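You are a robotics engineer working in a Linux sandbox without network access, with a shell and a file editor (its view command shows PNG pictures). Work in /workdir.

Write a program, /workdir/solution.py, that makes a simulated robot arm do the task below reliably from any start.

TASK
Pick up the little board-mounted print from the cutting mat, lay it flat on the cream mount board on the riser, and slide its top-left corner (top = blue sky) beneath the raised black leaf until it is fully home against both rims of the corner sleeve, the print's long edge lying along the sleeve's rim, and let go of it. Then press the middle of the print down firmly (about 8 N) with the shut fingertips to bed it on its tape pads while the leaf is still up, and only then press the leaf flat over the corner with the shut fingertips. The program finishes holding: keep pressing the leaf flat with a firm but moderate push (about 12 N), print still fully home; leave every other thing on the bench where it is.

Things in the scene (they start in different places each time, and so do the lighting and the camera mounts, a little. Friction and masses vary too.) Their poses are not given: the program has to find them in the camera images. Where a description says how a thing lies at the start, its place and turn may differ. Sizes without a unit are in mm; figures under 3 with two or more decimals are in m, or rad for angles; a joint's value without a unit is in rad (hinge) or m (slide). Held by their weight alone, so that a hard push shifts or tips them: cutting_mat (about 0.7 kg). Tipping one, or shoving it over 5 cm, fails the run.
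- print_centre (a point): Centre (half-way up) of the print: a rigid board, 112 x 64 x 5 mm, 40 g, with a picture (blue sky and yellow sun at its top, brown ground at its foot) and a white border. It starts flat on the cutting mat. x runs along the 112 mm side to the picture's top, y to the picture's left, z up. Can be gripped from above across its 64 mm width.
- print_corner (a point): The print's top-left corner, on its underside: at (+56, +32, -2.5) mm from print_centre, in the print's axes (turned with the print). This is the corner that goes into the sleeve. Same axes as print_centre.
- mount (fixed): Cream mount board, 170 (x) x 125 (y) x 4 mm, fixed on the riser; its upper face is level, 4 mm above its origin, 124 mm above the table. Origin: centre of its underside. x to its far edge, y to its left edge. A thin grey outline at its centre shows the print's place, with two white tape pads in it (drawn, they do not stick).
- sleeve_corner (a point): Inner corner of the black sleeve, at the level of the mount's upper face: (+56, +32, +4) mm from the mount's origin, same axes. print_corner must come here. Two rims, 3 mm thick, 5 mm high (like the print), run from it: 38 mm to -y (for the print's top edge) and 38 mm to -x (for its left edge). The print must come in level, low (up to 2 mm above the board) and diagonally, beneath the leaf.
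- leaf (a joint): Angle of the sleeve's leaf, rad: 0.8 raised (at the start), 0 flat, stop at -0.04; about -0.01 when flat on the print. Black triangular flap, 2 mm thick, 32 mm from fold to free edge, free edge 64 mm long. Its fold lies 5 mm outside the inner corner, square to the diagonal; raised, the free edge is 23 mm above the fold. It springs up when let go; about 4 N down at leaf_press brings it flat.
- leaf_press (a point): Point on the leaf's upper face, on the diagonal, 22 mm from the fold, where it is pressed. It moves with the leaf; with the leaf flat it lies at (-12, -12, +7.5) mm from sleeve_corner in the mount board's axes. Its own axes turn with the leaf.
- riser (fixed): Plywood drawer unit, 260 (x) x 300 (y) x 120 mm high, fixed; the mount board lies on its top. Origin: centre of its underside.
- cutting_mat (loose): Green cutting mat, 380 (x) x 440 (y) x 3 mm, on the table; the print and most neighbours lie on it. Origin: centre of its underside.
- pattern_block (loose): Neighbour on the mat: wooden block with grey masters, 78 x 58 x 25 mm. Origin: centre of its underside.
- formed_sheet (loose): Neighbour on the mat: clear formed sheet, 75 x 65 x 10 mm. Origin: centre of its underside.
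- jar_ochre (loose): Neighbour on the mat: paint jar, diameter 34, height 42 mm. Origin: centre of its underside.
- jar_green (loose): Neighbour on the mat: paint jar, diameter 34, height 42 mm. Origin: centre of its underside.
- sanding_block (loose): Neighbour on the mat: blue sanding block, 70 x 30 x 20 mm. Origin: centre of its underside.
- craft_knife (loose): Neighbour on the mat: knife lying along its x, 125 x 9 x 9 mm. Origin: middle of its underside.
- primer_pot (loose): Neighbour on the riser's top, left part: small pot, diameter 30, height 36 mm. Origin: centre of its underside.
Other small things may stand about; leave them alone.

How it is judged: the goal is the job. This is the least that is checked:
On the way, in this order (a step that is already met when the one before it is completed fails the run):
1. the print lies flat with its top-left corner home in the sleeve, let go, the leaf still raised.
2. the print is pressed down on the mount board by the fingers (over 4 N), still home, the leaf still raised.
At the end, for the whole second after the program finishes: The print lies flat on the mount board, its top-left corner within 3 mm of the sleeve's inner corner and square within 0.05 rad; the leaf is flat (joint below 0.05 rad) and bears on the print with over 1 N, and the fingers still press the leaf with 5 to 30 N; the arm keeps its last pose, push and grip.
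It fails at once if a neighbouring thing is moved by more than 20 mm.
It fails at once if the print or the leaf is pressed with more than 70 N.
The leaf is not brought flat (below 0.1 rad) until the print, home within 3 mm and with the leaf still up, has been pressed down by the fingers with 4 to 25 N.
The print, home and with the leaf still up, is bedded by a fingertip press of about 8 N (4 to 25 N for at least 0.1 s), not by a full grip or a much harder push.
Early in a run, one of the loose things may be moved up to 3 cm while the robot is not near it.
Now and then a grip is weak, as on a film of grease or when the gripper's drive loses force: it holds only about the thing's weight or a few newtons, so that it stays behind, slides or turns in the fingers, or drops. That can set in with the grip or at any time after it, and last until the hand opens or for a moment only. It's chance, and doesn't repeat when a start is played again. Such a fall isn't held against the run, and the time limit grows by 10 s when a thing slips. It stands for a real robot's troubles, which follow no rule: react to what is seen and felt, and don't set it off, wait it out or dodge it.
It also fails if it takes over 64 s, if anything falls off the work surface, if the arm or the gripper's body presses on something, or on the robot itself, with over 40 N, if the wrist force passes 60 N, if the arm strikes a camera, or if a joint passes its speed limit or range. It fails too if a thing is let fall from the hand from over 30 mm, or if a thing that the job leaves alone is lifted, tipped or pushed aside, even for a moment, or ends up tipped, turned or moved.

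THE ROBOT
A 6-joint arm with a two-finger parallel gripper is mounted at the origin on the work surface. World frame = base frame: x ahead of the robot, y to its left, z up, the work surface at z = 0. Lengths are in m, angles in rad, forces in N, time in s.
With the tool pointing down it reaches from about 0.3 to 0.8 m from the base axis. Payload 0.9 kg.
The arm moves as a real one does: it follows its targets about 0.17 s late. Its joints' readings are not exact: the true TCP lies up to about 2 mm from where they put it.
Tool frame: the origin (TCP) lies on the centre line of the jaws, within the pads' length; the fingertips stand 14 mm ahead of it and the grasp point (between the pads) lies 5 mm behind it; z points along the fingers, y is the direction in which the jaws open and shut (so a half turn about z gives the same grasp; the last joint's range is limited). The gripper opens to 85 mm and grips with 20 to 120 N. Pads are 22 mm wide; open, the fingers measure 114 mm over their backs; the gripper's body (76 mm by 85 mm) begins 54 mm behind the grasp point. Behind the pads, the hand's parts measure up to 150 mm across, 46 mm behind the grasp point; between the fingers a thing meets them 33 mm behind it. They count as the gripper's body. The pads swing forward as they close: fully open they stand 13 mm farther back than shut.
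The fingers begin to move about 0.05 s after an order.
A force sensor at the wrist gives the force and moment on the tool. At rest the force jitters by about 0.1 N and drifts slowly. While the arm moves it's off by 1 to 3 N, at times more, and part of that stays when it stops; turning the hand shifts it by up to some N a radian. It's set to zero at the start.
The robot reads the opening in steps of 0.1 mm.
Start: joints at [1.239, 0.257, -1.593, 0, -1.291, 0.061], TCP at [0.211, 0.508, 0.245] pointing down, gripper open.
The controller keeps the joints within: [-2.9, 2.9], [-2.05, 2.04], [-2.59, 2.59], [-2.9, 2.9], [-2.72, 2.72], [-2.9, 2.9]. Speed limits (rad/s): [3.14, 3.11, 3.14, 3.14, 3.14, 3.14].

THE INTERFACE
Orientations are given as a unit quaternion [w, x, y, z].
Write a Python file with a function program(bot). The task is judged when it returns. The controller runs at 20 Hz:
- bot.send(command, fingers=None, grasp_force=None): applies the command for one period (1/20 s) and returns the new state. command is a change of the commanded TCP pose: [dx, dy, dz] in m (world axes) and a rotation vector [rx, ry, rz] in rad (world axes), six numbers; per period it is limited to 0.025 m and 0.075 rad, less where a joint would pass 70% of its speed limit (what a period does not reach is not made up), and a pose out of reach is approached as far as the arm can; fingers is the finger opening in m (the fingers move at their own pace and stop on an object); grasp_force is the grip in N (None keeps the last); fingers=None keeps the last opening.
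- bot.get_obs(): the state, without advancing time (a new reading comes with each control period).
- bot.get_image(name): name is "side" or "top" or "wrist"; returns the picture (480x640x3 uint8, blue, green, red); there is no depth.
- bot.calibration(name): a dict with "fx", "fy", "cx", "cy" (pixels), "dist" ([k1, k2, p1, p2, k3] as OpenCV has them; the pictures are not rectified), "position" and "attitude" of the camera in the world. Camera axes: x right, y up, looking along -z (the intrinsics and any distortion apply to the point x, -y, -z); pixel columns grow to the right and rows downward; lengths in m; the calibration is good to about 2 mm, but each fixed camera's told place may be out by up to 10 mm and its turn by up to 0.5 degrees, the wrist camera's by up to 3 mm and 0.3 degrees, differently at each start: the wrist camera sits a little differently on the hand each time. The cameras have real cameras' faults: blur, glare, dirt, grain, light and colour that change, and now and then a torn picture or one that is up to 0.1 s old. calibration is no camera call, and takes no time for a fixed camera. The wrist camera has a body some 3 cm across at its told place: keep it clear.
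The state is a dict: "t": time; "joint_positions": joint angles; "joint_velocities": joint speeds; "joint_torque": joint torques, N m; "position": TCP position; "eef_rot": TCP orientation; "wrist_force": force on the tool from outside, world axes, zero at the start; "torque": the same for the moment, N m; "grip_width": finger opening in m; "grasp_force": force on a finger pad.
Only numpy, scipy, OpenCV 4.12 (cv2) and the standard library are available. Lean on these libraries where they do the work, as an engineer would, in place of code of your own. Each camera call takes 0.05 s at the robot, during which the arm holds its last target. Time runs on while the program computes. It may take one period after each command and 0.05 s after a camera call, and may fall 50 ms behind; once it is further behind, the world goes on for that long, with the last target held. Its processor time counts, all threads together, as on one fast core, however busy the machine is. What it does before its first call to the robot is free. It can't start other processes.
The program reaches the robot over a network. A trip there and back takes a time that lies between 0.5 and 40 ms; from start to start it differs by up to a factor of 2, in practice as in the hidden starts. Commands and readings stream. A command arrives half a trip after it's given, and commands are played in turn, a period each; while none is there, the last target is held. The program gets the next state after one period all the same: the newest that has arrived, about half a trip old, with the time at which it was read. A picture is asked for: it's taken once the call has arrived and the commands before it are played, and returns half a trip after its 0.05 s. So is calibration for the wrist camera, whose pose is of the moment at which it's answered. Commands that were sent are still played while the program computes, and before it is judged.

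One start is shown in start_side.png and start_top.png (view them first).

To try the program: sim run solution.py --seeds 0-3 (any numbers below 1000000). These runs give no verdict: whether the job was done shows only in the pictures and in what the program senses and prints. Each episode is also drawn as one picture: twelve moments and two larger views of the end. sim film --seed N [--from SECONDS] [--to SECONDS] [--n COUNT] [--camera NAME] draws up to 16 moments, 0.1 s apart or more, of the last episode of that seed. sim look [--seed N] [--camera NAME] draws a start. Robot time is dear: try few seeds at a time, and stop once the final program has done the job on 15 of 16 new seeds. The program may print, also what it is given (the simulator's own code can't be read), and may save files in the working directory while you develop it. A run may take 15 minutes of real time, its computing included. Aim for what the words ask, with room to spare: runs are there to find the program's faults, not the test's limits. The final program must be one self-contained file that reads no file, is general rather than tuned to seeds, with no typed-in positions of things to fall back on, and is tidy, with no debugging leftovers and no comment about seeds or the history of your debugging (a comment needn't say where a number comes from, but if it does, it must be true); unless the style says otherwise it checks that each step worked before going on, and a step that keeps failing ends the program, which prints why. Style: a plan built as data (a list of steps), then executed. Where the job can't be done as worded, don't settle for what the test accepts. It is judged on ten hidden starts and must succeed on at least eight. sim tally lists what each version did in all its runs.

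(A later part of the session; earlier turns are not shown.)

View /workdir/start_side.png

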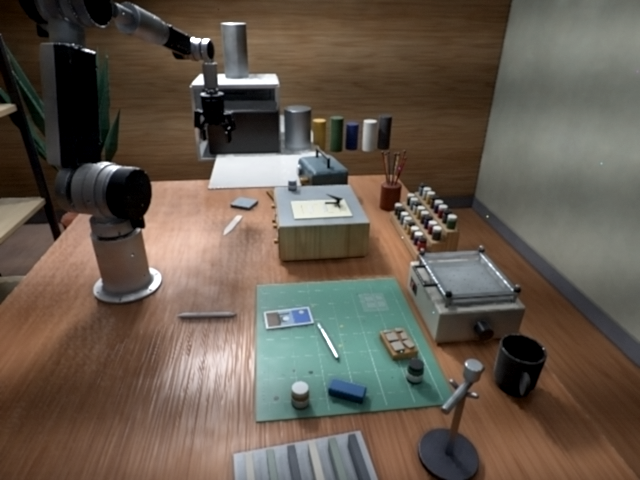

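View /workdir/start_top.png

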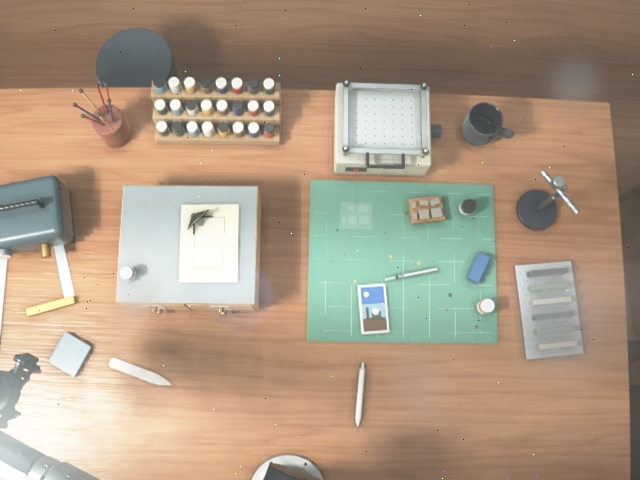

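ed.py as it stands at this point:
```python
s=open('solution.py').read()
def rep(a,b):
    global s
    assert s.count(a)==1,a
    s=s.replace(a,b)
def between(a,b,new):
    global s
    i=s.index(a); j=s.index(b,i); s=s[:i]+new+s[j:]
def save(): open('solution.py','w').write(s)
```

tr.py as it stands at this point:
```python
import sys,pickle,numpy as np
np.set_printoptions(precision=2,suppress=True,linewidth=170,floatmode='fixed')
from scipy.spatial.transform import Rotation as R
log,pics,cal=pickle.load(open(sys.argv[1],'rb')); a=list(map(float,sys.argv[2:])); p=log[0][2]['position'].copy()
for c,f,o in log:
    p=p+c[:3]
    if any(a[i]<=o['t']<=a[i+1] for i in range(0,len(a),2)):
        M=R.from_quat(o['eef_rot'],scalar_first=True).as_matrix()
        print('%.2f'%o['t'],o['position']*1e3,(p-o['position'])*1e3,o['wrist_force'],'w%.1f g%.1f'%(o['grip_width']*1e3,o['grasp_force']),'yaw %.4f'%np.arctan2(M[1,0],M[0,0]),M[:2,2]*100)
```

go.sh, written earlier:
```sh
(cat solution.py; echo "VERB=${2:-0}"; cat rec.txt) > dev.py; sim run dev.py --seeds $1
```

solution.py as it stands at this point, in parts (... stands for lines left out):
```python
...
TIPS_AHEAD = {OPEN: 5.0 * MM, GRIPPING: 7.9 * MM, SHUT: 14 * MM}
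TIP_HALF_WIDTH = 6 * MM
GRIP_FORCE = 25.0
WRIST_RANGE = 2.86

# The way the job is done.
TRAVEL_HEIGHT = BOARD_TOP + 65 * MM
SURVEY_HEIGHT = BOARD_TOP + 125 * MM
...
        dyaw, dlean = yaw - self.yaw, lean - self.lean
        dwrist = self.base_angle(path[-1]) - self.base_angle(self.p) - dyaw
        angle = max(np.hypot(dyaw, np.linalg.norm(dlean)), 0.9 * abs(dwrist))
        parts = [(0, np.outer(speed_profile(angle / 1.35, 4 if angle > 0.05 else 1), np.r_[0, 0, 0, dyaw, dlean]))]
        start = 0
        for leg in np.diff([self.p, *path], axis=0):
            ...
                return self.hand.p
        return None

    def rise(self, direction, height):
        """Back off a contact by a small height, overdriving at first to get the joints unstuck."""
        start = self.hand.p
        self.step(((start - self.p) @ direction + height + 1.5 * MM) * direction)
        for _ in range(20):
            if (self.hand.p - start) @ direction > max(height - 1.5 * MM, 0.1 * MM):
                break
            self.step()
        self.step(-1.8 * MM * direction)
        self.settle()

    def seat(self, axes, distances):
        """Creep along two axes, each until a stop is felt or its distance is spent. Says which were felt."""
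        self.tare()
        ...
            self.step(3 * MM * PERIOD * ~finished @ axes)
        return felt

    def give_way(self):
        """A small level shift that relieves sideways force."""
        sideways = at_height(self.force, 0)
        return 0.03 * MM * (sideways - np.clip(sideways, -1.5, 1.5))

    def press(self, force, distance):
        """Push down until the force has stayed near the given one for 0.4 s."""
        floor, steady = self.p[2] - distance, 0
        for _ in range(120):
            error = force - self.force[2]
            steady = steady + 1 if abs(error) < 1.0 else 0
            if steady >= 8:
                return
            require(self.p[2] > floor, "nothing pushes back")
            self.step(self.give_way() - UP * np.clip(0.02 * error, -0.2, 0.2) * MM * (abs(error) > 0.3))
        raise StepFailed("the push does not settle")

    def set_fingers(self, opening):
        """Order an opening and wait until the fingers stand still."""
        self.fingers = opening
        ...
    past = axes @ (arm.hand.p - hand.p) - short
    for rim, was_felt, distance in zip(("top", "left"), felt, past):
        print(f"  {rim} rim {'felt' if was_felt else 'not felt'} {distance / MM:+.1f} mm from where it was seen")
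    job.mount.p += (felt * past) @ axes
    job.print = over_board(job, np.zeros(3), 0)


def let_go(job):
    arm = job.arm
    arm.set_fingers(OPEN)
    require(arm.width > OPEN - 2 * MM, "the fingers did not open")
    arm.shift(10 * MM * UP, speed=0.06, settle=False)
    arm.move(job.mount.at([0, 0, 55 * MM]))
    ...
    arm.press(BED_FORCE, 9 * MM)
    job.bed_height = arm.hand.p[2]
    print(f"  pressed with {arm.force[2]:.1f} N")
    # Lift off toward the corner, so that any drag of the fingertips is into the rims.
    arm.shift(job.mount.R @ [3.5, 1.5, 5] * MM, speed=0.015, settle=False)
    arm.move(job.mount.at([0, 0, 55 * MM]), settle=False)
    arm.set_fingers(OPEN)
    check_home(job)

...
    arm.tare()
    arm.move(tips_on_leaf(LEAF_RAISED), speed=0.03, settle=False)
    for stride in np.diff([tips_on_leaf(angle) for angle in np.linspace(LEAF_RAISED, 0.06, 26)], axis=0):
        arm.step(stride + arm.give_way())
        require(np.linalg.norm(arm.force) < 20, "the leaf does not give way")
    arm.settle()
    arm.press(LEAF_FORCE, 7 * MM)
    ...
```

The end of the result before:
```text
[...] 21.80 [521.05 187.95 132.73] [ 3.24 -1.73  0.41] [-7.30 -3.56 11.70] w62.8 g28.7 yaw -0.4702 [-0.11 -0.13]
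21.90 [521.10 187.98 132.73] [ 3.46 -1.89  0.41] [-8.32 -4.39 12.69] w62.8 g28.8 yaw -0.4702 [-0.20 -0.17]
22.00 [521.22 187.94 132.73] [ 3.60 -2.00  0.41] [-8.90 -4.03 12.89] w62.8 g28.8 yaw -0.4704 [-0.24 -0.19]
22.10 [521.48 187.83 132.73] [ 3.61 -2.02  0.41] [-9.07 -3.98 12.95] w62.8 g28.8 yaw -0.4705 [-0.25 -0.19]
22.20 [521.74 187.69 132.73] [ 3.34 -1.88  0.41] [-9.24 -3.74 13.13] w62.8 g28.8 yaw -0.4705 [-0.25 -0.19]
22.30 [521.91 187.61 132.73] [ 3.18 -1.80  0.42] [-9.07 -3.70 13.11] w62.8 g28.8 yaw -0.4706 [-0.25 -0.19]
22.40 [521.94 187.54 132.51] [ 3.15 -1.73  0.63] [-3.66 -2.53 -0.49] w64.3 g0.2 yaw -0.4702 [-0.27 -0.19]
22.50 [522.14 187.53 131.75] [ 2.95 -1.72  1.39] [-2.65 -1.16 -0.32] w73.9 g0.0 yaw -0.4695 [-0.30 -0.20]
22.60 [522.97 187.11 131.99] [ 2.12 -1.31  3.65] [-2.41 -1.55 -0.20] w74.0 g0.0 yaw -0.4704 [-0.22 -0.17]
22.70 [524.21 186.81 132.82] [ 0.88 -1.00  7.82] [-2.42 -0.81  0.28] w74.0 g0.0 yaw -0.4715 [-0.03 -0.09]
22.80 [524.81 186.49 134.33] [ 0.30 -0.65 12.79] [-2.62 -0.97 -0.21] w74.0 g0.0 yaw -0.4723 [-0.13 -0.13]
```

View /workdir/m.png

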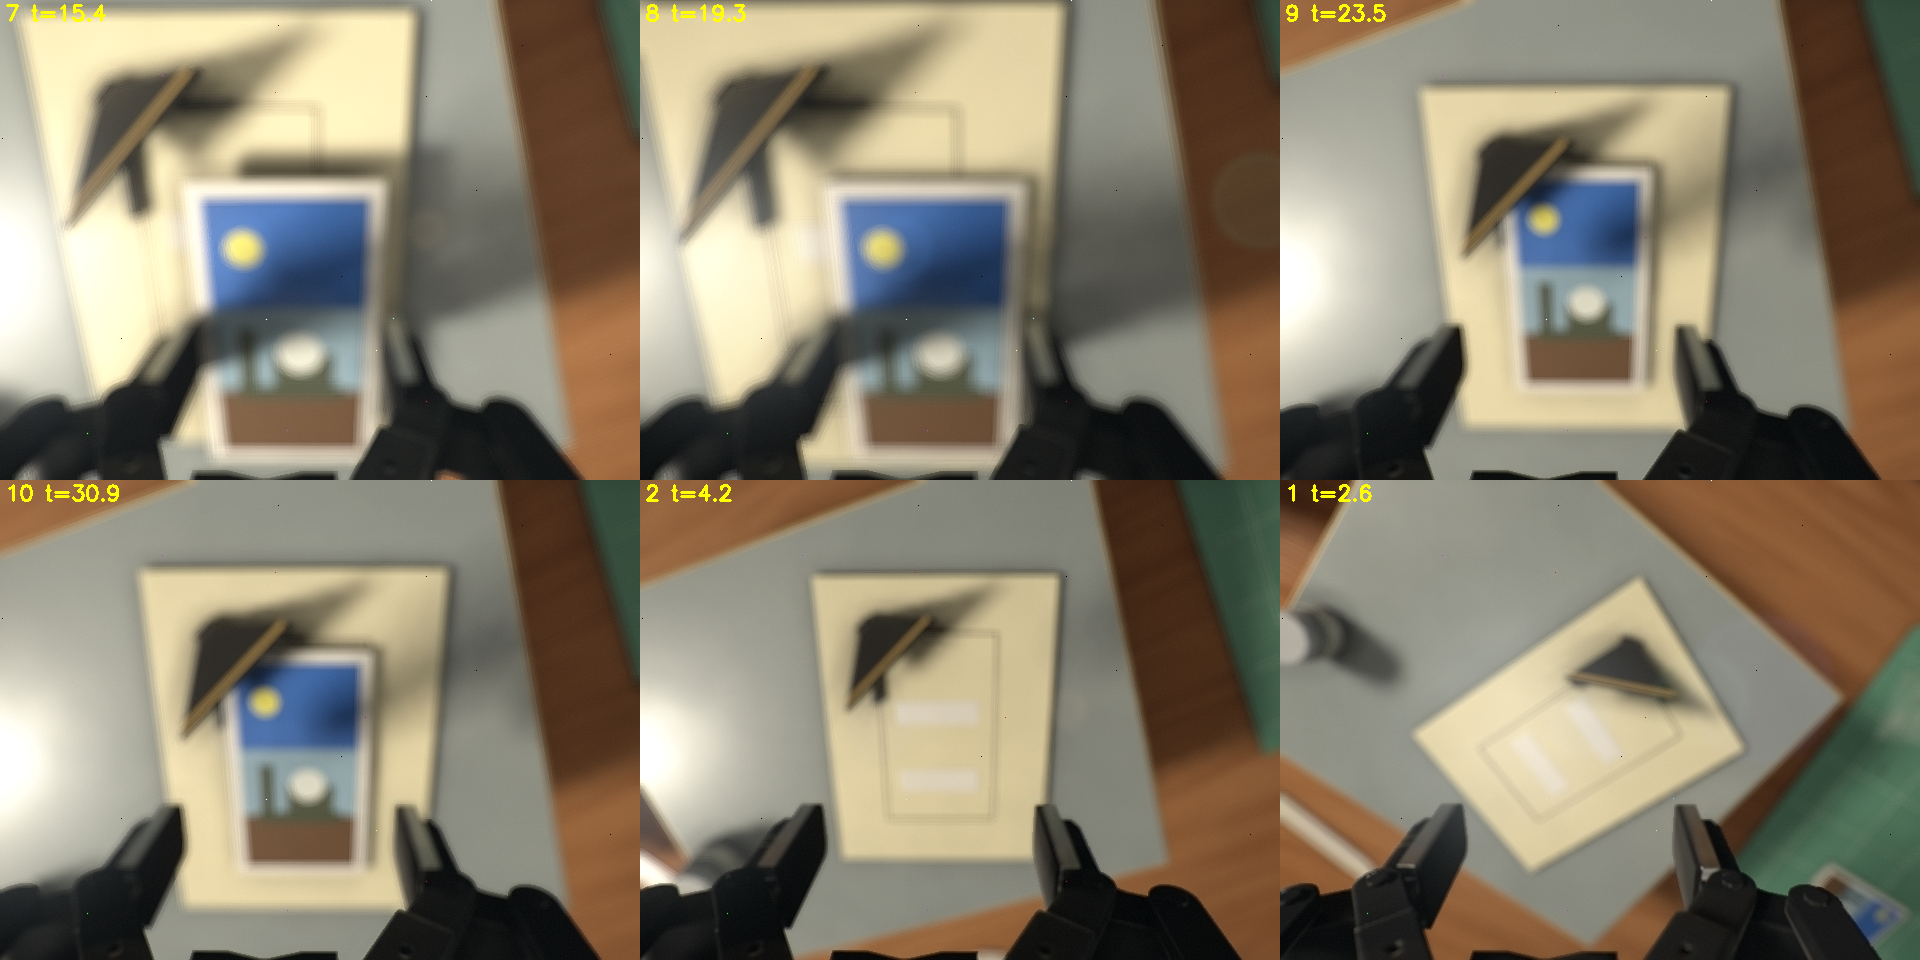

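```bash
cd /workdir; python3 - <<'E'
from ed import *
between('    def rise(self','    def seat(self','''    def rise(self, direction, height):
        """Back off a contact by a small height. The joints stick, so go well past it and come back."""
        start = self.hand.p
        self.shift(((start - self.p) @ direction + height + 4 * MM) * direction, settle=False)
        for _ in range(20):
            self.step()
            if (self.hand.p - start) @ direction > height + 2.5 * MM:
                break
        self.shift(-(4 * MM + DESCENT_SHORTFALL) * direction, speed=0.03)
        require((self.hand.p - start) @ direction > 0.2 * MM, "the hand has not come clear of the surface")

''')
rep('WRIST_RANGE = 2.86\n','WRIST_RANGE = 2.86\nDESCENT_SHORTFALL = 0.5 * MM  # joint friction ends a descent this far above its target\n')
between('    def give_way','    def set_fingers','''    def press(self, force, distance):
        """Push down until the force has stayed near the given one for 0.4 s."""
        floor, steady = self.p[2] - distance, 0
        for _ in range(120):
            lack = force - self.force[2]
            steady = steady + 1 if -2.5 < lack < 0.8 else 0
            if steady >= 8:
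                return
            require(self.p[2] > floor, "nothing pushes back")
            self.step(-UP * np.clip(0.02 * lack, -0.2, 0.2) * MM * (steady == 0))
        raise StepFailed("the push does not settle")

''')
rep('''        arm.step(stride + arm.give_way())
''','''        sideways = at_height(arm.force, 0)
        arm.step(stride + 0.03 * MM * (sideways - np.clip(sideways, -1.0, 1.0)))
''')
rep('job.mount.p += (felt * past) @ axes','job.mount.p += (felt * np.clip(past, -1.2 * MM, 1.2 * MM)) @ axes')
between('    # Lift off toward the corner','    arm.set_fingers(OPEN)\n    check_home','''    # Swing the fingertips off toward the corner, so that any drag on the print is into the rims.
    toward = job.mount.R @ CORNER / np.linalg.norm(CORNER)
    arm.move(arm.p + 5 * MM * (toward + UP), lean=0.016 * np.cross(toward, UP), speed=0.02, settle=False)
    arm.move(arm.p + 10 * MM * UP, lean=arm.lean, speed=0.05, settle=False)
    arm.move(job.mount.at([0, 0, 55 * MM]), settle=False)
''')
rep('''speed_profile(angle / 1.35, 4 if angle > 0.05 else 1)''','''speed_profile(angle / 1.35, 4 if angle > 0.01 else 1)''')
save()
E
sh go.sh 2 0 | tee o.txt; f=$(grep -o 'd/run.*pkl' o.txt); python3 tr.py $f 10.9 12.3 17.5 25 26.5 31.5 33.5 40| cut -c1-112 | awk 'NR%2'
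```

```text
seed 2: ran (51.93 s, 0.97 s of it while the program computed)
  peaks (forces smoothed over 0.04 s; joint_speed as a share of its limit): {'wrist_N': 23.53, 'joint_speed': 0.4}
  printed:
     0.0 s  spot the mount
     0.1 s  measure the mount
          cal [1.8  1.17 0.6 ] [ 0.01  0.05 -0.02] [527.28 184.7  124.  ] -0.473
     4.2 s  spot the print
     4.4 s  measure the print
     6.8 s  grip the print
          grip at -0.003
    12.3 s  lift the print
      seen 1.5 mm and 0.017 rad from where it was gripped
    13.2 s  carry the print
    15.9 s  lower the print
      seen 1.0 mm and 0.020 rad from where it was gripped
    20.2 s  slide it home
      failed: the hand met something on its way
    22.4 s  measure the print
    23.2 s  grip the print
          grip at -0.003
    28.4 s  lift the print
      seen 1.2 mm and 0.025 rad from where it was gripped
    29.3 s  carry the print
    30.0 s  lower the print
      seen 0.3 mm and 0.022 rad from where it was gripped
    34.3 s  slide it home
      failed: the hand met something on its way
    36.5 s  measure the print
    37.3 s  grip the print
          grip at -0.003
    42.6 s  lift the print
      seen 1.4 mm and 0.024 rad from where it was gripped
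    43.4 s  carry the print
    44.2 s  lower the print
      seen 0.6 mm and 0.022 rad from where it was gripped
    48.4 s  slide it home
      failed: the hand met something on its way
    Giving up: 'slide it home' has failed 3 times, last because the hand met something on its way.
    d/run_21442250.pkl
seed 2 drawn, picture: /workdir/pics/film_12_2.png
1 run
10.92 [ 453.77 -174.26    7.70] [-0.11 -0.25  7.59] [-3.90  1.27  8.77] w74.0 g4.3 yaw -1.6379 [-0.02 -0.12]
11.02 [ 453.73 -174.25    7.78] [-0.07 -0.27  7.51] [-2.29  0.43 -0.08] w74.0 g0.1 yaw -1.6379 [-0.02 -0.11]
11.12 [ 452.64 -173.92   10.00] [ 1.02 -0.60  5.29] [-3.70  1.13  0.14] w74.0 g0.0 yaw -1.6379 [-0.34 -0.02]
11.22 [ 452.67 -173.92   12.66] [ 0.99 -0.60  2.63] [-3.03  0.94  0.45] w74.0 g0.0 yaw -1.6379 [-0.27 -0.04]
11.32 [ 452.74 -173.95   14.04] [ 0.92 -0.56  1.25] [-3.22  0.78  0.24] w74.0 g0.0 yaw -1.6379 [-0.21 -0.06]
11.42 [ 452.77 -173.96   14.60] [ 0.89 -0.56 -1.56] [-2.98  0.82  0.21] w74.0 g0.0 yaw -1.6379 [-0.19 -0.06]
11.52 [ 452.78 -173.96   14.62] [ 0.88 -0.55 -3.83] [-3.09  0.71 -0.03] w74.0 g0.0 yaw -1.6379 [-0.18 -0.07]
11.62 [ 453.05 -174.05   14.62] [ 0.61 -0.47 -3.82] [-3.11  0.93 -0.02] w74.0 g0.0 yaw -1.6379 [-0.09 -0.09]
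11.72 [ 453.74 -174.26   13.86] [-0.08 -0.26 -3.06] [-2.77  0.80  0.23] w74.0 g0.0 yaw -1.6379 [ 0.12 -0.16]
11.82 [ 453.62 -174.22   12.68] [ 0.04 -0.30 -1.89] [-2.73  0.63  0.39] w74.0 g0.0 yaw -1.6379 [ 0.05 -0.14]
11.92 [ 453.47 -174.17   11.93] [ 0.19 -0.35 -1.14] [-2.88  0.84  0.33] w74.0 g0.0 yaw -1.6379 [-0.02 -0.12]
12.02 [ 453.40 -174.14   11.56] [ 0.26 -0.37 -0.76] [-2.87  0.77  0.19] w74.0 g0.0 yaw -1.6379 [-0.05 -0.11]
12.12 [ 453.37 -174.13   11.36] [ 0.29 -0.38 -0.57] [-2.75  0.76  0.03] w74.0 g0.0 yaw -1.6379 [-0.06 -0.10]
12.22 [ 453.36 -174.14   11.27] [ 0.30 -0.38 -0.47] [-2.70  0.74  0.18] w65.9 g0.0 yaw -1.6379 [-0.07 -0.10]
17.53 [495.09 176.80 133.75] [-0.08 -0.31 -1.26] [-2.15 -0.68 -0.54] w62.8 g27.5 yaw -0.4729 [ 0.09 -0.04]
17.63 [495.09 176.80 133.38] [-0.08 -0.31 -1.26] [-2.23 -0.94 -0.41] w62.8 g27.5 yaw -0.4729 [ 0.09 -0.04]
17.73 [495.09 176.80 133.02] [-0.08 -0.31 -1.27] [-2.29 -0.87 -0.51] w62.8 g27.5 yaw -0.4729 [ 0.09 -0.04]
17.83 [495.09 176.81 132.65] [-0.08 -0.32 -1.26] [-2.24 -0.65 -0.36] w62.8 g27.5 yaw -0.4729 [ 0.09 -0.04]
17.93 [495.09 176.80 132.43] [-0.08 -0.32 -1.39] [-2.88 -0.81  2.85] w62.8 g27.8 yaw -0.4729 [ 0.09 -0.04]
18.03 [495.15 176.82 132.40] [-0.14 -0.33 -1.58] [-3.53 -1.38  5.22] w62.8 g28.0 yaw -0.4729 [ 0.10 -0.04]
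18.13 [495.20 176.84 132.37] [-0.19 -0.35 -1.66] [-4.07 -1.45  7.69] w62.8 g28.3 yaw -0.4729 [ 0.11 -0.03]
18.23 [495.24 176.86 132.36] [-0.23 -0.37 -1.66] [-4.18 -1.60  8.76] w62.8 g28.4 yaw -0.4729 [ 0.13 -0.03]
18.33 [495.27 176.87 132.35] [-0.26 -0.38 -1.65] [-4.32 -1.57  9.12] w62.8 g28.4 yaw -0.4729 [ 0.13 -0.02]
18.43 [495.30 176.88 132.36] [-0.28 -0.39 -1.66] [-4.36 -1.62  9.37] w62.8 g28.4 yaw -0.4729 [ 0.14 -0.02]
18.53 [495.30 176.88 132.37] [-0.29 -0.39 -1.67] [-4.39 -1.64  9.30] w62.8 g28.4 yaw -0.4729 [ 0.14 -0.02]
18.63 [495.29 176.87 132.35] [-0.28 -0.39  4.70] [-4.33 -1.59  9.33] w62.8 g28.4 yaw -0.4729 [ 0.14 -0.02]
18.73 [495.26 176.86 132.38] [-0.25 -0.37  4.68] [-0.76 -0.25  7.08] w62.8 g28.2 yaw -0.4729 [ 0.12 -0.03]
18.83 [494.48 176.54 132.42] [ 0.53 -0.05  4.64] [-1.31 -0.22  2.50] w62.8 g27.8 yaw -0.4729 [-0.13 -0.13]
18.93 [493.35 176.06 132.76] [1.66 0.43 4.30] [-2.25 -0.51 -0.41] w62.8 g27.5 yaw -0.4729 [-0.47 -0.28]
19.03 [493.41 176.08 134.00] [1.60 0.41 3.06] [-2.56 -0.58 -0.76] w62.8 g27.5 yaw -0.4729 [-0.40 -0.25]
19.13 [494.18 176.41 135.60] [0.83 0.08 1.46] [-2.15 -0.89 -0.49] w62.8 g27.5 yaw -0.4729 [-0.17 -0.15]
19.23 [494.63 176.61 136.52] [ 0.38 -0.12 -1.71] [-2.21 -0.79 -0.40] w62.8 g27.5 yaw -0.4729 [-0.03 -0.09]
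19.33 [494.68 176.63 136.60] [ 0.33 -0.14 -4.04] [-2.27 -0.67 -0.52] w62.8 g27.5 yaw -0.4729 [-0.02 -0.08]
19.43 [495.01 176.76 136.61] [ 0.01 -0.27 -4.05] [-2.42 -0.52 -0.86] w62.8 g27.5 yaw -0.4729 [ 0.10 -0.04]
19.53 [496.02 177.21 136.61] [-1.01 -0.72 -4.05] [-2.24 -0.73 -0.58] w62.8 g27.5 yaw -0.4729 [0.44 0.11]
19.63 [496.41 177.37 136.31] [-1.40 -0.88 -3.75] [-2.43 -0.87 -0.39] w62.8 g27.5 yaw -0.4729 [0.54 0.16]
19.73 [496.44 177.38 135.48] [-1.43 -0.89 -2.93] [-2.49 -0.90 -0.34] w62.8 g27.5 yaw -0.4729 [0.48 0.13]
19.83 [496.04 177.21 134.56] [-1.03 -0.72 -2.00] [-2.30 -0.96 -0.46] w62.8 g27.5 yaw -0.4729 [0.34 0.07]
19.93 [495.59 177.02 133.86] [-0.57 -0.53 -1.30] [-2.25 -0.73 -0.65] w62.8 g27.5 yaw -0.4729 [0.21 0.02]
20.03 [495.38 176.93 133.52] [-0.37 -0.44 -0.97] [-2.27 -0.69 -0.39] w62.8 g27.5 yaw -0.4729 [ 0.16 -0.01]
20.22 [495.21 176.85 133.26] [ 0.40 -0.16 -0.70] [-2.37 -0.69 -0.59] w62.8 g27.5 yaw -0.4729 [ 0.12 -0.03]
20.32 [495.16 176.83 133.08] [ 2.80  0.66 -0.52] [-2.27 -0.76 -0.34] w62.8 g27.5 yaw -0.4729 [ 0.09 -0.04]
20.42 [495.28 176.87 132.33] [5.04 1.42 0.23] [-5.19 -2.00 11.25] w62.8 g28.6 yaw -0.4729 [-0.04 -0.10]
20.52 [497.10 177.65 132.36] [-1.81 -0.79 -0.04] [-4.34 -1.59  9.22] w62.8 g28.5 yaw -0.4729 [ 0.07 -0.05]
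20.62 [497.22 177.70 132.35] [-1.93 -0.84 -0.03] [-4.38 -1.89 10.70] w62.8 g28.6 yaw -0.4729 [ 0.08 -0.05]
20.72 [497.20 177.69 132.33] [-1.91 -0.83 -0.01] [-3.03 -1.25 12.38] w62.8 g28.7 yaw -0.4729 [ 0.08 -0.05]
20.82 [497.19 177.69 132.31] [ 0.02 -0.00  0.01] [-2.57 -0.98 13.07] w62.8 g28.8 yaw -0.4729 [ 0.08 -0.05]
20.92 [497.19 177.69 132.31] [ 0.02 -0.00  0.01] [-2.53 -1.06 13.05] w62.8 g28.8 yaw -0.4729 [ 0.08 -0.05]
21.02 [497.20 177.69 132.32] [ 0.02 -0.00  0.00] [-2.51 -1.04 13.08] w62.8 g28.8 yaw -0.4729 [ 0.08 -0.05]
21.12 [497.19 177.69 132.32] [ 0.02 -0.01  0.00] [-2.56 -1.07 13.10] w62.8 g28.8 yaw -0.4729 [ 0.08 -0.05]
21.22 [497.19 177.69 132.32] [ 0.02 -0.01 -0.50] [-2.52 -0.92 13.08] w62.8 g28.8 yaw -0.4729 [ 0.08 -0.05]
21.32 [497.20 177.69 132.32] [ 0.01 -0.00 -1.50] [-2.52 -1.08 13.12] w62.8 g28.8 yaw -0.4729 [ 0.08 -0.05]
21.42 [497.19 177.68 132.32] [ 0.02  0.00 -2.50] [-2.45 -0.99 13.08] w62.8 g28.8 yaw -0.4729 [ 0.08 -0.05]
21.52 [497.21 177.69 132.31] [-0.00 -0.01 -3.49] [-4.58 -1.83 14.35] w62.8 g28.9 yaw -0.4729 [ 0.09 -0.05]
21.62 [497.23 177.70 132.25] [ 0.01 -0.01  0.03] [-6.83 -2.17 21.91] w62.8 g29.7 yaw -0.4729 [ 0.08 -0.05]
21.72 [497.27 177.74 131.95] [-0.03 -0.05  0.33] [-2.15 -0.91  0.68] w64.3 g0.0 yaw -0.4729 [ 0.10 -0.03]
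21.82 [497.50 177.83 131.67] [-0.26 -0.14  0.61] [-2.38 -1.11 -0.55] w73.9 g0.0 yaw -0.4729 [ 0.17 -0.01]
21.92 [497.50 177.89 131.69] [-0.26 -0.20  2.47] [-2.22 -1.19 -0.16] w74.0 g0.0 yaw -0.4728 [ 0.17 -0.00]
22.02 [496.97 177.84 131.70] [ 0.25 -0.15  9.95] [-1.73 -1.47  0.06] w74.0 g0.0 yaw -0.4725 [ 0.01 -0.07]
22.12 [495.19 177.12 132.85] [ 2.02  0.57 14.43] [-2.43 -1.01 -0.23] w74.0 g0.0 yaw -0.4725 [-0.63 -0.35]
22.22 [495.86 177.41 139.38] [ 1.35  0.28 21.80] [-1.76 -0.94  0.01] w74.0 g0.0 yaw -0.4724 [-0.47 -0.28]
22.32 [496.32 177.60 148.89] [ 0.89  0.09 35.47] [-2.14 -0.90 -0.92] w74.0 g0.0 yaw -0.4725 [-0.32 -0.22]
22.42 [496.75 177.79 165.40] [ 0.46 -0.09 23.59] [-2.50 -1.45  0.45] w74.0 g0.0 yaw -0.4725 [-0.22 -0.18]
22.52 [497.79 178.24 180.71] [-0.10 -3.12  8.28] [-2.10 -0.57  0.40] w74.0 g0.0 yaw -0.4725 [0.22 0.02]
22.62 [497.49 178.10 186.88] [ 0.19 -2.98  2.11] [-2.24 -1.17  0.61] w74.0 g0.0 yaw -0.4713 [0.26 0.03]
22.72 [496.93 177.61 188.14] [ 0.75 -2.49  0.85] [-2.31 -0.64  0.10] w74.0 g0.0 yaw -0.4700 [ 0.07 -0.05]
22.82 [497.01 176.84 188.50] [ 0.68 -1.72  0.49] [-2.14 -0.72  0.18] w74.0 g0.0 yaw -0.4706 [-0.01 -0.09]
22.92 [497.26 176.21 188.85] [ 0.42 -1.09  0.15] [-2.22 -0.74  0.08] w74.0 g0.0 yaw -0.4715 [-0.00 -0.08]
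23.02 [497.48 175.82 189.13] [ 0.20 -0.70 -0.14] [-2.33 -0.62  0.26] w74.0 g0.0 yaw -0.4721 [ 0.03 -0.07]
23.12 [497.62 175.60 189.31] [ 0.06 -0.48 -0.32] [-2.44 -0.80  0.18] w74.0 g0.0 yaw -0.4725 [ 0.06 -0.06]
23.43 [497.76 175.42 189.50] [  2.43   0.70 -10.51] [-2.47 -0.70  0.18] w74.0 g0.0 yaw -0.4728 [ 0.09 -0.04]
23.52 [499.36 176.08 188.13] [ 0.83  0.04 -9.13] [-2.74 -0.46  0.57] w74.0 g0.0 yaw -0.4729 [0.46 0.11]
23.62 [500.80 176.65 184.64] [-0.61 -0.53 -5.65] [-2.02 -0.52 -0.06] w74.0 g0.0 yaw -0.4740 [0.51 0.14]
23.73 [501.33 176.85 182.57] [-1.14 -0.73 -3.58] [-2.32 -0.91  0.20] w74.0 g0.0 yaw -0.4746 [0.44 0.11]
23.82 [501.24 176.82 181.50] [-1.05 -0.70 -2.50] [-2.36 -1.10  0.54] w74.0 g0.0 yaw -0.4750 [0.36 0.07]
23.93 [500.84 176.65 180.68] [-0.65 -0.52 -1.69] [-2.42 -1.00  0.30] w74.0 g0.0 yaw -0.4751 [0.25 0.03]
24.02 [500.61 176.55 180.21] [-0.42 -0.42 -1.22] [-2.38 -0.70  0.26] w74.0 g0.0 yaw -0.4752 [ 0.19 -0.00]
24.12 [500.48 176.49 179.93] [-0.29 -0.37 -0.94] [-2.03 -0.62  0.48] w74.0 g0.0 yaw -0.4753 [ 0.15 -0.02]
24.31 [500.38 176.44 179.57] [-2.79  1.10 -6.55] [-2.10 -0.81  0.55] w74.0 g0.0 yaw -0.4756 [ 0.14 -0.02]
24.41 [499.57 176.11 176.92] [-1.98  1.44 -8.79] [-2.47 -1.04  0.18] w74.0 g0.0 yaw -0.4776 [ 0.16 -0.01]
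24.51 [498.77 175.86 173.03] [ -1.18   1.69 -10.75] [-2.35 -1.25  0.28] w74.0 g0.0 yaw -0.4787 [ 0.12 -0.03]
24.61 [498.38 176.37 168.01] [ -0.79   1.17 -11.59] [-2.06 -0.86 -0.09] w74.0 g0.0 yaw -0.4781 [ 0.12 -0.03]
24.71 [498.04 176.94 162.31] [ -0.45   0.60 -11.75] [-2.75 -1.47 -0.27] w74.0 g0.0 yaw -0.4770 [ 0.08 -0.04]
24.81 [497.84 177.36 156.49] [ -0.25   0.18 -11.79] [-2.32 -0.53 -0.07] w74.0 g0.0 yaw -0.4762 [ 0.07 -0.05]
24.91 [497.76 177.61 150.70] [ -0.17  -0.07 -11.85] [-2.30 -0.36  0.11] w74.0 g0.0 yaw -0.4757 [ 0.07 -0.05]
26.51 [497.72 177.77 129.78] [-0.13 -0.23 -1.54] [-2.39 -0.99 -0.03] w74.0 g0.0 yaw -0.4751 [ 0.11 -0.07]
26.61 [497.71 177.76 129.27] [-0.12 -0.22 -1.53] [-2.33 -1.06 -0.04] w74.0 g0.0 yaw -0.4751 [ 0.10 -0.07]
26.71 [497.72 177.77 128.78] [-0.13 -0.23 -1.54] [-2.46 -1.23 -0.06] w74.0 g0.0 yaw -0.4751 [ 0.11 -0.07]
26.81 [497.73 177.76 128.52] [-0.14 -0.22  7.61] [-3.23 -1.50  5.05] w74.0 g2.4 yaw -0.4752 [ 0.10 -0.07]
26.91 [497.68 177.75 128.52] [-0.09 -0.21  7.61] [-1.07 -0.75  3.46] w74.0 g1.7 yaw -0.4751 [ 0.08 -0.08]
27.01 [495.58 176.85 129.43] [2.01 0.70 6.71] [-3.01 -0.65 -0.57] w74.0 g0.0 yaw -0.4752 [-0.54 -0.35]
27.11 [496.06 177.05 132.31] [1.52 0.49 3.83] [-2.41 -0.67 -0.30] w74.0 g0.0 yaw -0.4752 [-0.39 -0.28]
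27.21 [496.86 177.40 134.47] [0.73 0.14 1.66] [-1.89 -0.82 -0.32] w74.0 g0.0 yaw -0.4752 [-0.15 -0.18]
27.31 [497.22 177.56 135.50] [ 0.37 -0.01 -0.49] [-2.48 -0.76 -0.00] w74.0 g0.0 yaw -0.4752 [-0.03 -0.13]
27.41 [497.36 177.61 135.79] [ 0.23 -0.07 -3.03] [-2.69 -0.85 -0.17] w74.0 g0.0 yaw -0.4752 [ 0.01 -0.11]
27.51 [497.36 177.61 135.79] [ 0.23 -0.07 -4.16] [-2.67 -0.83 -0.14] w74.0 g0.0 yaw -0.4752 [ 0.01 -0.11]
27.61 [498.32 178.03 135.79] [-0.73 -0.48 -4.16] [-2.70 -1.23 -0.31] w74.0 g0.0 yaw -0.4752 [0.33 0.03]
27.71 [498.98 178.31 135.74] [-1.39 -0.76 -4.11] [-2.29 -0.67  0.21] w74.0 g0.0 yaw -0.4752 [0.55 0.12]
27.81 [499.12 178.37 135.01] [-1.54 -0.83 -3.38] [-2.37 -1.10 -0.03] w74.0 g0.0 yaw -0.4752 [0.53 0.11]
27.91 [498.87 178.27 134.05] [-1.28 -0.72 -2.42] [-2.37 -0.71  0.29] w74.0 g0.0 yaw -0.4752 [0.42 0.06]
28.01 [498.33 178.03 133.18] [-0.74 -0.48 -1.55] [-2.07 -0.71  0.01] w74.0 g0.0 yaw -0.4752 [ 0.26 -0.00]
28.11 [498.06 177.91 132.72] [-0.47 -0.37 -1.09] [-2.27 -0.64  0.13] w74.0 g0.0 yaw -0.4752 [ 0.19 -0.03]
28.21 [497.92 177.86 132.50] [-0.33 -0.31 -0.87] [-2.15 -0.73  0.12] w74.0 g0.0 yaw -0.4752 [ 0.15 -0.05]
28.31 [497.84 177.82 132.38] [-0.25 -0.28 -0.75] [-2.31 -0.73  0.05] w65.9 g0.0 yaw -0.4752 [ 0.14 -0.06]
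28.41 [498.09 177.92 132.58] [-0.50 -0.37 -0.95] [-2.84 -0.30 15.63] w63.0 g27.2 yaw -0.4752 [ 0.21 -0.03]
28.51 [498.09 177.92 132.59] [-0.50 -0.38  5.05] [-2.81 -0.42 15.48] w63.0 g27.2 yaw -0.4752 [ 0.21 -0.03]
28.61 [498.07 177.90 132.66] [-0.48 -0.36 12.97] [0.11 0.34 6.42] w63.0 g26.3 yaw -0.4752 [ 0.19 -0.04]
28.71 [495.35 176.73 134.43] [ 2.24  0.81 19.20] [-1.76 -1.26 -1.32] w62.8 g27.5 yaw -0.4752 [-0.64 -0.39]
28.81 [495.84 176.94 142.49] [ 1.75  0.60 13.14] [-1.45 -0.77 -0.19] w62.8 g27.5 yaw -0.4752 [-0.53 -0.35]
28.91 [497.26 177.56 150.79] [ 0.33 -0.02  4.85] [-2.73 -0.37 -0.00] w62.8 g27.5 yaw -0.4752 [-0.05 -0.14]
29.01 [497.61 177.70 154.32] [-0.02 -0.16  1.31] [-2.15 -0.79 -0.31] w62.8 g27.5 yaw -0.4752 [ 0.10 -0.07]
29.11 [497.49 177.66 155.17] [ 0.10 -0.12  0.47] [-2.23 -1.02 -0.61] w62.8 g27.5 yaw -0.4753 [ 0.06 -0.09]
29.21 [497.49 177.67 155.47] [ 0.10 -0.12  0.16] [-2.41 -1.19 -0.41] w62.8 g27.5 yaw -0.4752 [ 0.04 -0.10]
29.39 [497.60 177.70 155.84] [ -2.58  -1.21 -11.25] [-2.47 -0.97 -0.62] w62.8 g27.5 yaw -0.4752 [ 0.07 -0.09]
29.49 [498.34 178.02 154.20] [-3.33 -1.54 -9.61] [-1.50 -0.86 -0.17] w62.8 g27.5 yaw -0.4741 [0.59 0.13]
29.59 [496.95 177.43 150.79] [-1.94 -0.94 -6.20] [-2.29 -1.02 -0.28] w62.8 g27.5 yaw -0.4733 [0.59 0.14]
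29.69 [496.13 177.08 148.30] [-1.12 -0.60 -3.71] [-2.38 -0.60 -0.31] w62.8 g27.5 yaw -0.4730 [0.44 0.07]
29.79 [495.72 176.90 146.83] [-0.71 -0.41 -2.24] [-2.52 -0.90 -0.48] w62.8 g27.5 yaw -0.4728 [0.30 0.01]
29.89 [495.49 176.81 146.06] [-0.47 -0.32 -1.47] [-2.76 -0.98 -0.37] w62.8 g27.5 yaw -0.4728 [ 0.22 -0.02]
29.99 [495.36 176.75 145.66] [-0.34 -0.26 -1.07] [-2.53 -1.14 -0.24] w62.8 g27.5 yaw -0.4728 [ 0.17 -0.04]
30.18 [495.23 176.69 145.33] [-0.22 -0.21 -2.99] [-2.44 -0.75 -0.29] w62.8 g27.5 yaw -0.4727 [ 0.13 -0.06]
30.27 [495.32 176.74 144.79] [-0.31 -0.25 -6.95] [-2.46 -0.97  0.10] w62.8 g27.5 yaw -0.4727 [ 0.17 -0.04]
30.38 [495.35 176.74 142.08] [-0.34 -0.26 -6.49] [-2.22 -1.31 -0.29] w62.8 g27.5 yaw -0.4727 [ 0.18 -0.04]
30.48 [495.04 176.61 138.37] [-0.03 -0.12 -2.78] [-2.64 -1.28 -0.37] w62.8 g27.5 yaw -0.4727 [ 0.07 -0.09]
30.57 [494.94 176.56 136.57] [ 0.08 -0.07 -0.98] [-2.28 -1.04 -0.62] w62.8 g27.5 yaw -0.4727 [ 0.01 -0.11]
30.68 [495.10 176.64 136.29] [-0.09 -0.15 -0.69] [-2.48 -0.79 -0.33] w62.8 g27.5 yaw -0.4727 [ 0.07 -0.08]
30.77 [495.19 176.68 136.26] [-0.17 -0.19 -0.67] [-2.42 -0.82 -0.34] w62.8 g27.5 yaw -0.4727 [ 0.11 -0.07]
30.88 [495.18 176.68 136.23] [-0.17 -0.19 -0.81] [-2.37 -0.81 -0.35] w62.8 g27.5 yaw -0.4727 [ 0.12 -0.07]
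30.98 [495.14 176.80 136.19] [-0.13 -0.32 -1.14] [-2.43 -0.87 -0.32] w62.8 g27.5 yaw -0.4724 [ 0.12 -0.06]
31.07 [495.17 176.87 136.10] [-0.16 -0.38 -1.41] [-2.28 -0.91 -0.33] w62.8 g27.5 yaw -0.4724 [ 0.15 -0.05]
31.18 [495.12 176.86 135.65] [-0.11 -0.37 -1.32] [-2.47 -1.01 -0.39] w62.8 g27.5 yaw -0.4723 [ 0.12 -0.06]
31.27 [495.08 176.83 135.19] [-0.06 -0.34 -1.23] [-2.21 -0.91 -0.51] w62.8 g27.5 yaw -0.4724 [ 0.10 -0.07]
31.38 [495.08 176.83 134.83] [-0.07 -0.34 -1.23] [-2.21 -0.84 -0.25] w62.8 g27.5 yaw -0.4723 [ 0.10 -0.07]
31.48 [495.09 176.83 134.49] [-0.08 -0.35 -1.25] [-2.28 -0.63 -0.38] w62.8 g27.5 yaw -0.4723 [ 0.10 -0.07]
33.58 [495.07 176.94 137.09] [-0.06 -0.45 -4.23] [-2.63 -0.76 -0.46] w62.8 g27.5 yaw -0.4726 [ 0.13 -0.02]
33.67 [496.10 177.39 137.10] [-1.09 -0.90 -4.24] [-2.46 -1.06 -0.39] w62.8 g27.5 yaw -0.4726 [0.48 0.13]
33.77 [496.45 177.53 136.65] [-1.43 -1.04 -3.80] [-2.47 -0.94 -0.16] w62.8 g27.5 yaw -0.4726 [0.55 0.16]
33.88 [496.42 177.52 135.76] [-1.41 -1.03 -2.90] [-2.65 -0.90 -0.29] w62.8 g27.5 yaw -0.4726 [0.48 0.13]
33.98 [495.86 177.28 134.72] [-0.84 -0.80 -1.86] [-1.96 -1.39 -0.66] w62.8 g27.5 yaw -0.4726 [0.30 0.06]
34.08 [495.49 177.12 134.10] [-0.47 -0.64 -1.24] [-1.93 -0.84 -0.24] w62.8 g27.5 yaw -0.4725 [0.20 0.01]
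34.17 [495.30 177.04 133.80] [-0.29 -0.55 -0.94] [-2.12 -0.86 -0.47] w62.8 g27.5 yaw -0.4725 [ 0.15 -0.01]
34.36 [495.14 176.97 133.55] [ 0.44 -0.30 -0.69] [-2.23 -0.86 -0.45] w62.8 g27.5 yaw -0.4726 [ 0.11 -0.03]
34.46 [495.09 176.95 133.37] [ 2.78  0.48 -0.51] [-2.06 -1.01 -0.38] w62.8 g27.5 yaw -0.4725 [ 0.08 -0.04]
34.56 [495.22 177.00 132.65] [4.94 1.18 0.20] [-5.15 -1.50 10.49] w62.8 g28.5 yaw -0.4725 [-0.03 -0.09]
34.66 [496.96 177.74 132.67] [-1.73 -0.75 -0.03] [-4.29 -1.28  8.98] w62.8 g28.4 yaw -0.4722 [ 0.07 -0.05]
34.76 [497.08 177.79 132.66] [-1.84 -0.80 -0.01] [-4.62 -1.50 10.17] w62.8 g28.5 yaw -0.4722 [ 0.08 -0.05]
34.86 [497.07 177.78 132.65] [-1.83 -0.79 -0.00] [-3.57 -1.18 11.44] w62.8 g28.6 yaw -0.4722 [ 0.08 -0.05]
34.96 [497.06 177.78 132.64] [ 0.02 -0.00 -0.00] [-3.03 -0.89 12.12] w62.8 g28.7 yaw -0.4722 [ 0.08 -0.05]
35.06 [497.06 177.78 132.65] [ 0.02 -0.00 -0.00] [-3.07 -0.91 12.13] w62.8 g28.7 yaw -0.4722 [ 0.08 -0.05]
35.16 [497.06 177.79 132.64] [ 0.02 -0.01 -0.00] [-3.06 -0.94 12.12] w62.8 g28.7 yaw -0.4722 [ 0.08 -0.05]
35.26 [497.06 177.78 132.64] [ 0.02 -0.01 -0.00] [-2.93 -0.93 12.12] w62.8 g28.7 yaw -0.4722 [ 0.08 -0.05]
35.36 [497.06 177.78 132.64] [ 0.02 -0.01 -0.50] [-3.09 -0.86 12.16] w62.8 g28.7 yaw -0.4722 [ 0.08 -0.05]
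35.46 [497.05 177.78 132.64] [ 0.03 -0.01 -1.50] [-3.08 -0.90 12.15] w62.8 g28.7 yaw -0.4722 [ 0.08 -0.05]
35.56 [497.06 177.78 132.64] [ 0.02 -0.01 -2.50] [-3.32 -1.07 12.32] w62.8 g28.7 yaw -0.4722 [ 0.08 -0.05]
35.66 [497.08 177.79 132.63] [-0.01 -0.02 -3.49] [-5.45 -1.75 13.59] w62.8 g28.9 yaw -0.4722 [ 0.09 -0.04]
35.76 [497.10 177.80 132.56] [ 0.00 -0.01  0.03] [-7.54 -2.29 21.43] w62.8 g29.6 yaw -0.4722 [ 0.08 -0.05]
35.86 [497.16 177.84 132.26] [-0.06 -0.05  0.34] [-1.19 -0.00  0.36] w64.3 g0.1 yaw -0.4722 [ 0.11 -0.03]
35.96 [497.37 177.93 131.98] [-0.27 -0.14  0.61] [-2.50 -1.02 -0.65] w73.9 g0.0 yaw -0.4722 [ 0.17 -0.00]
36.06 [497.39 177.94 132.00] [-0.29 -0.15  2.47] [-2.45 -0.74 -0.20] w74.0 g0.0 yaw -0.4724 [ 0.17 -0.00]
36.16 [496.89 177.73 132.01] [0.19 0.06 9.97] [-2.35 -0.25 -0.21] w74.0 g0.0 yaw -0.4727 [ 0.00 -0.07]
36.26 [495.13 176.96 133.16] [ 1.95  0.83 14.44] [-2.81 -0.60 -0.97] w74.0 g0.0 yaw -0.4729 [-0.63 -0.35]
36.36 [495.81 177.26 139.70] [ 1.26  0.53 21.69] [-2.35 -0.78  0.01] w74.0 g0.0 yaw -0.4730 [-0.47 -0.28]
36.46 [496.27 177.45 149.18] [ 0.80  0.34 35.22] [-2.03 -1.18 -1.12] w74.0 g0.0 yaw -0.4731 [-0.32 -0.22]
36.56 [496.69 177.62 165.57] [ 0.39  0.17 23.42] [-2.79  0.32  0.24] w74.0 g0.0 yaw -0.4731 [-0.22 -0.18]
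36.66 [497.73 178.07 180.76] [-0.05 -2.95  8.23] [-2.22 -0.74  1.55] w74.0 g0.0 yaw -0.4731 [0.22 0.01]
36.76 [497.49 177.93 186.89] [ 0.20 -2.81  2.10] [-2.55 -0.45  0.15] w74.0 g0.0 yaw -0.4718 [0.26 0.03]
36.86 [497.09 177.09 188.14] [ 0.60 -1.97  0.85] [-2.11 -0.65 -0.22] w74.0 g0.0 yaw -0.4711 [ 0.06 -0.05]
36.96 [497.17 176.35 188.50] [ 0.52 -1.23  0.49] [-2.25 -0.57 -0.15] w74.0 g0.0 yaw -0.4715 [-0.02 -0.09]
37.06 [497.37 175.92 188.85] [ 0.31 -0.79  0.14] [-2.06 -0.43 -0.12] w74.0 g0.0 yaw -0.4721 [-0.00 -0.08]
37.16 [497.54 175.66 189.14] [ 0.14 -0.54 -0.14] [-2.10 -0.72 -0.24] w74.0 g0.0 yaw -0.4724 [ 0.03 -0.07]
37.48 [497.74 175.43 189.48] [  1.97   1.02 -10.49] [-2.20 -0.47 -0.07] w74.0 g0.0 yaw -0.4728 [ 0.08 -0.04]
37.58 [498.06 175.57 189.35] [  1.65   0.88 -10.36] [-2.21 -1.07  0.76] w74.0 g0.0 yaw -0.4728 [ 0.17 -0.01]
37.67 [500.37 176.54 186.62] [-0.66 -0.09 -7.63] [-2.60 -0.68  0.10] w74.0 g0.0 yaw -0.4733 [0.62 0.18]
37.77 [501.14 176.87 183.74] [-1.43 -0.42 -4.75] [-1.76 -0.73 -0.16] w74.0 g0.0 yaw -0.4741 [0.54 0.15]
37.88 [500.79 176.72 181.80] [-1.09 -0.27 -2.81] [-2.46 -1.05  0.48] w74.0 g0.0 yaw -0.4745 [0.36 0.07]
37.98 [500.45 176.58 180.82] [-0.74 -0.13 -1.83] [-2.41 -0.69  0.46] w74.0 g0.0 yaw -0.4747 [0.25 0.03]
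38.08 [500.26 176.49 180.31] [-0.55 -0.04 -1.32] [-2.15 -0.82  0.14] w74.0 g0.0 yaw -0.4749 [0.20 0.00]
38.17 [500.12 176.45 180.00] [-0.42 -0.00 -1.00] [-2.20 -0.79 -0.09] w74.0 g0.0 yaw -0.4749 [ 0.15 -0.01]
38.36 [500.00 176.39 179.69] [-2.87  1.44 -5.70] [-2.22 -0.76  0.09] w74.0 g0.0 yaw -0.4750 [ 0.11 -0.03]
38.46 [499.77 176.38 178.56] [-2.64  1.46 -7.49] [-1.90 -1.03  0.04] w74.0 g0.0 yaw -0.4759 [ 0.19 -0.00]
38.56 [498.35 176.75 175.07] [-1.23  1.09 -9.86] [-2.29 -0.47  0.11] w74.0 g0.0 yaw -0.4757 [ 0.12 -0.03]
38.66 [497.75 177.38 170.66] [ -0.62   0.45 -11.32] [-2.46 -0.33 -0.11] w74.0 g0.0 yaw -0.4749 [ 0.13 -0.02]
38.76 [497.44 177.74 165.19] [ -0.31   0.09 -11.70] [-2.74 -0.24 -0.33] w74.0 g0.0 yaw -0.4743 [ 0.10 -0.04]
38.86 [497.30 177.92 159.40] [ -0.17  -0.09 -11.77] [-2.44 -0.69 -0.16] w74.0 g0.0 yaw -0.4740 [ 0.07 -0.05]
38.96 [497.24 178.02 153.58] [ -0.11  -0.19 -11.81] [-1.90 -0.95 -0.03] w74.0 g0.0 yaw -0.4738 [ 0.07 -0.05]
39.06 [497.24 178.09 147.80] [ -0.11  -0.26 -11.88] [-2.78 -1.48  0.27] w74.0 g0.0 yaw -0.4737 [ 0.08 -0.04]
39.16 [497.23 178.12 142.00] [-0.10 -0.29 -9.01] [-2.39 -0.55 -0.28] w74.0 g0.0 yaw -0.4737 [ 0.08 -0.04]
39.26 [497.08 178.07 137.02] [ 0.05 -0.23 -4.03] [-2.72 -0.51 -0.34] w74.0 g0.0 yaw -0.4737 [ 0.03 -0.06]
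39.36 [497.02 178.05 134.52] [ 0.11 -0.21 -1.53] [-2.25 -1.11  0.14] w74.0 g0.0 yaw -0.4736 [ 0.01 -0.07]
39.46 [497.20 178.14 133.95] [-0.07 -0.30 -0.96] [-2.14 -1.15 -0.01] w74.0 g0.0 yaw -0.4736 [ 0.08 -0.04]
39.56 [497.28 178.18 133.85] [-0.15 -0.35 -0.85] [-2.30 -1.05 -0.09] w74.0 g0.0 yaw -0.4736 [ 0.12 -0.02]
39.66 [497.28 178.18 133.76] [-0.16 -0.35 -0.77] [-2.24 -1.18 -0.08] w74.0 g0.0 yaw -0.4736 [ 0.13 -0.02]
39.76 [497.27 178.18 133.68] [-0.15 -0.34 -1.19] [-2.39 -1.02  0.02] w74.0 g0.0 yaw -0.4736 [ 0.12 -0.02]
39.86 [497.26 178.16 133.44] [-0.13 -0.33 -1.45] [-2.44 -0.86 -0.17] w74.0 g0.0 yaw -0.4736 [ 0.11 -0.03]
39.96 [497.24 178.16 133.01] [-0.11 -0.33 -1.52] [-2.56 -0.83  0.24] w74.0 g0.0 yaw -0.4736 [ 0.11 -0.03]
```

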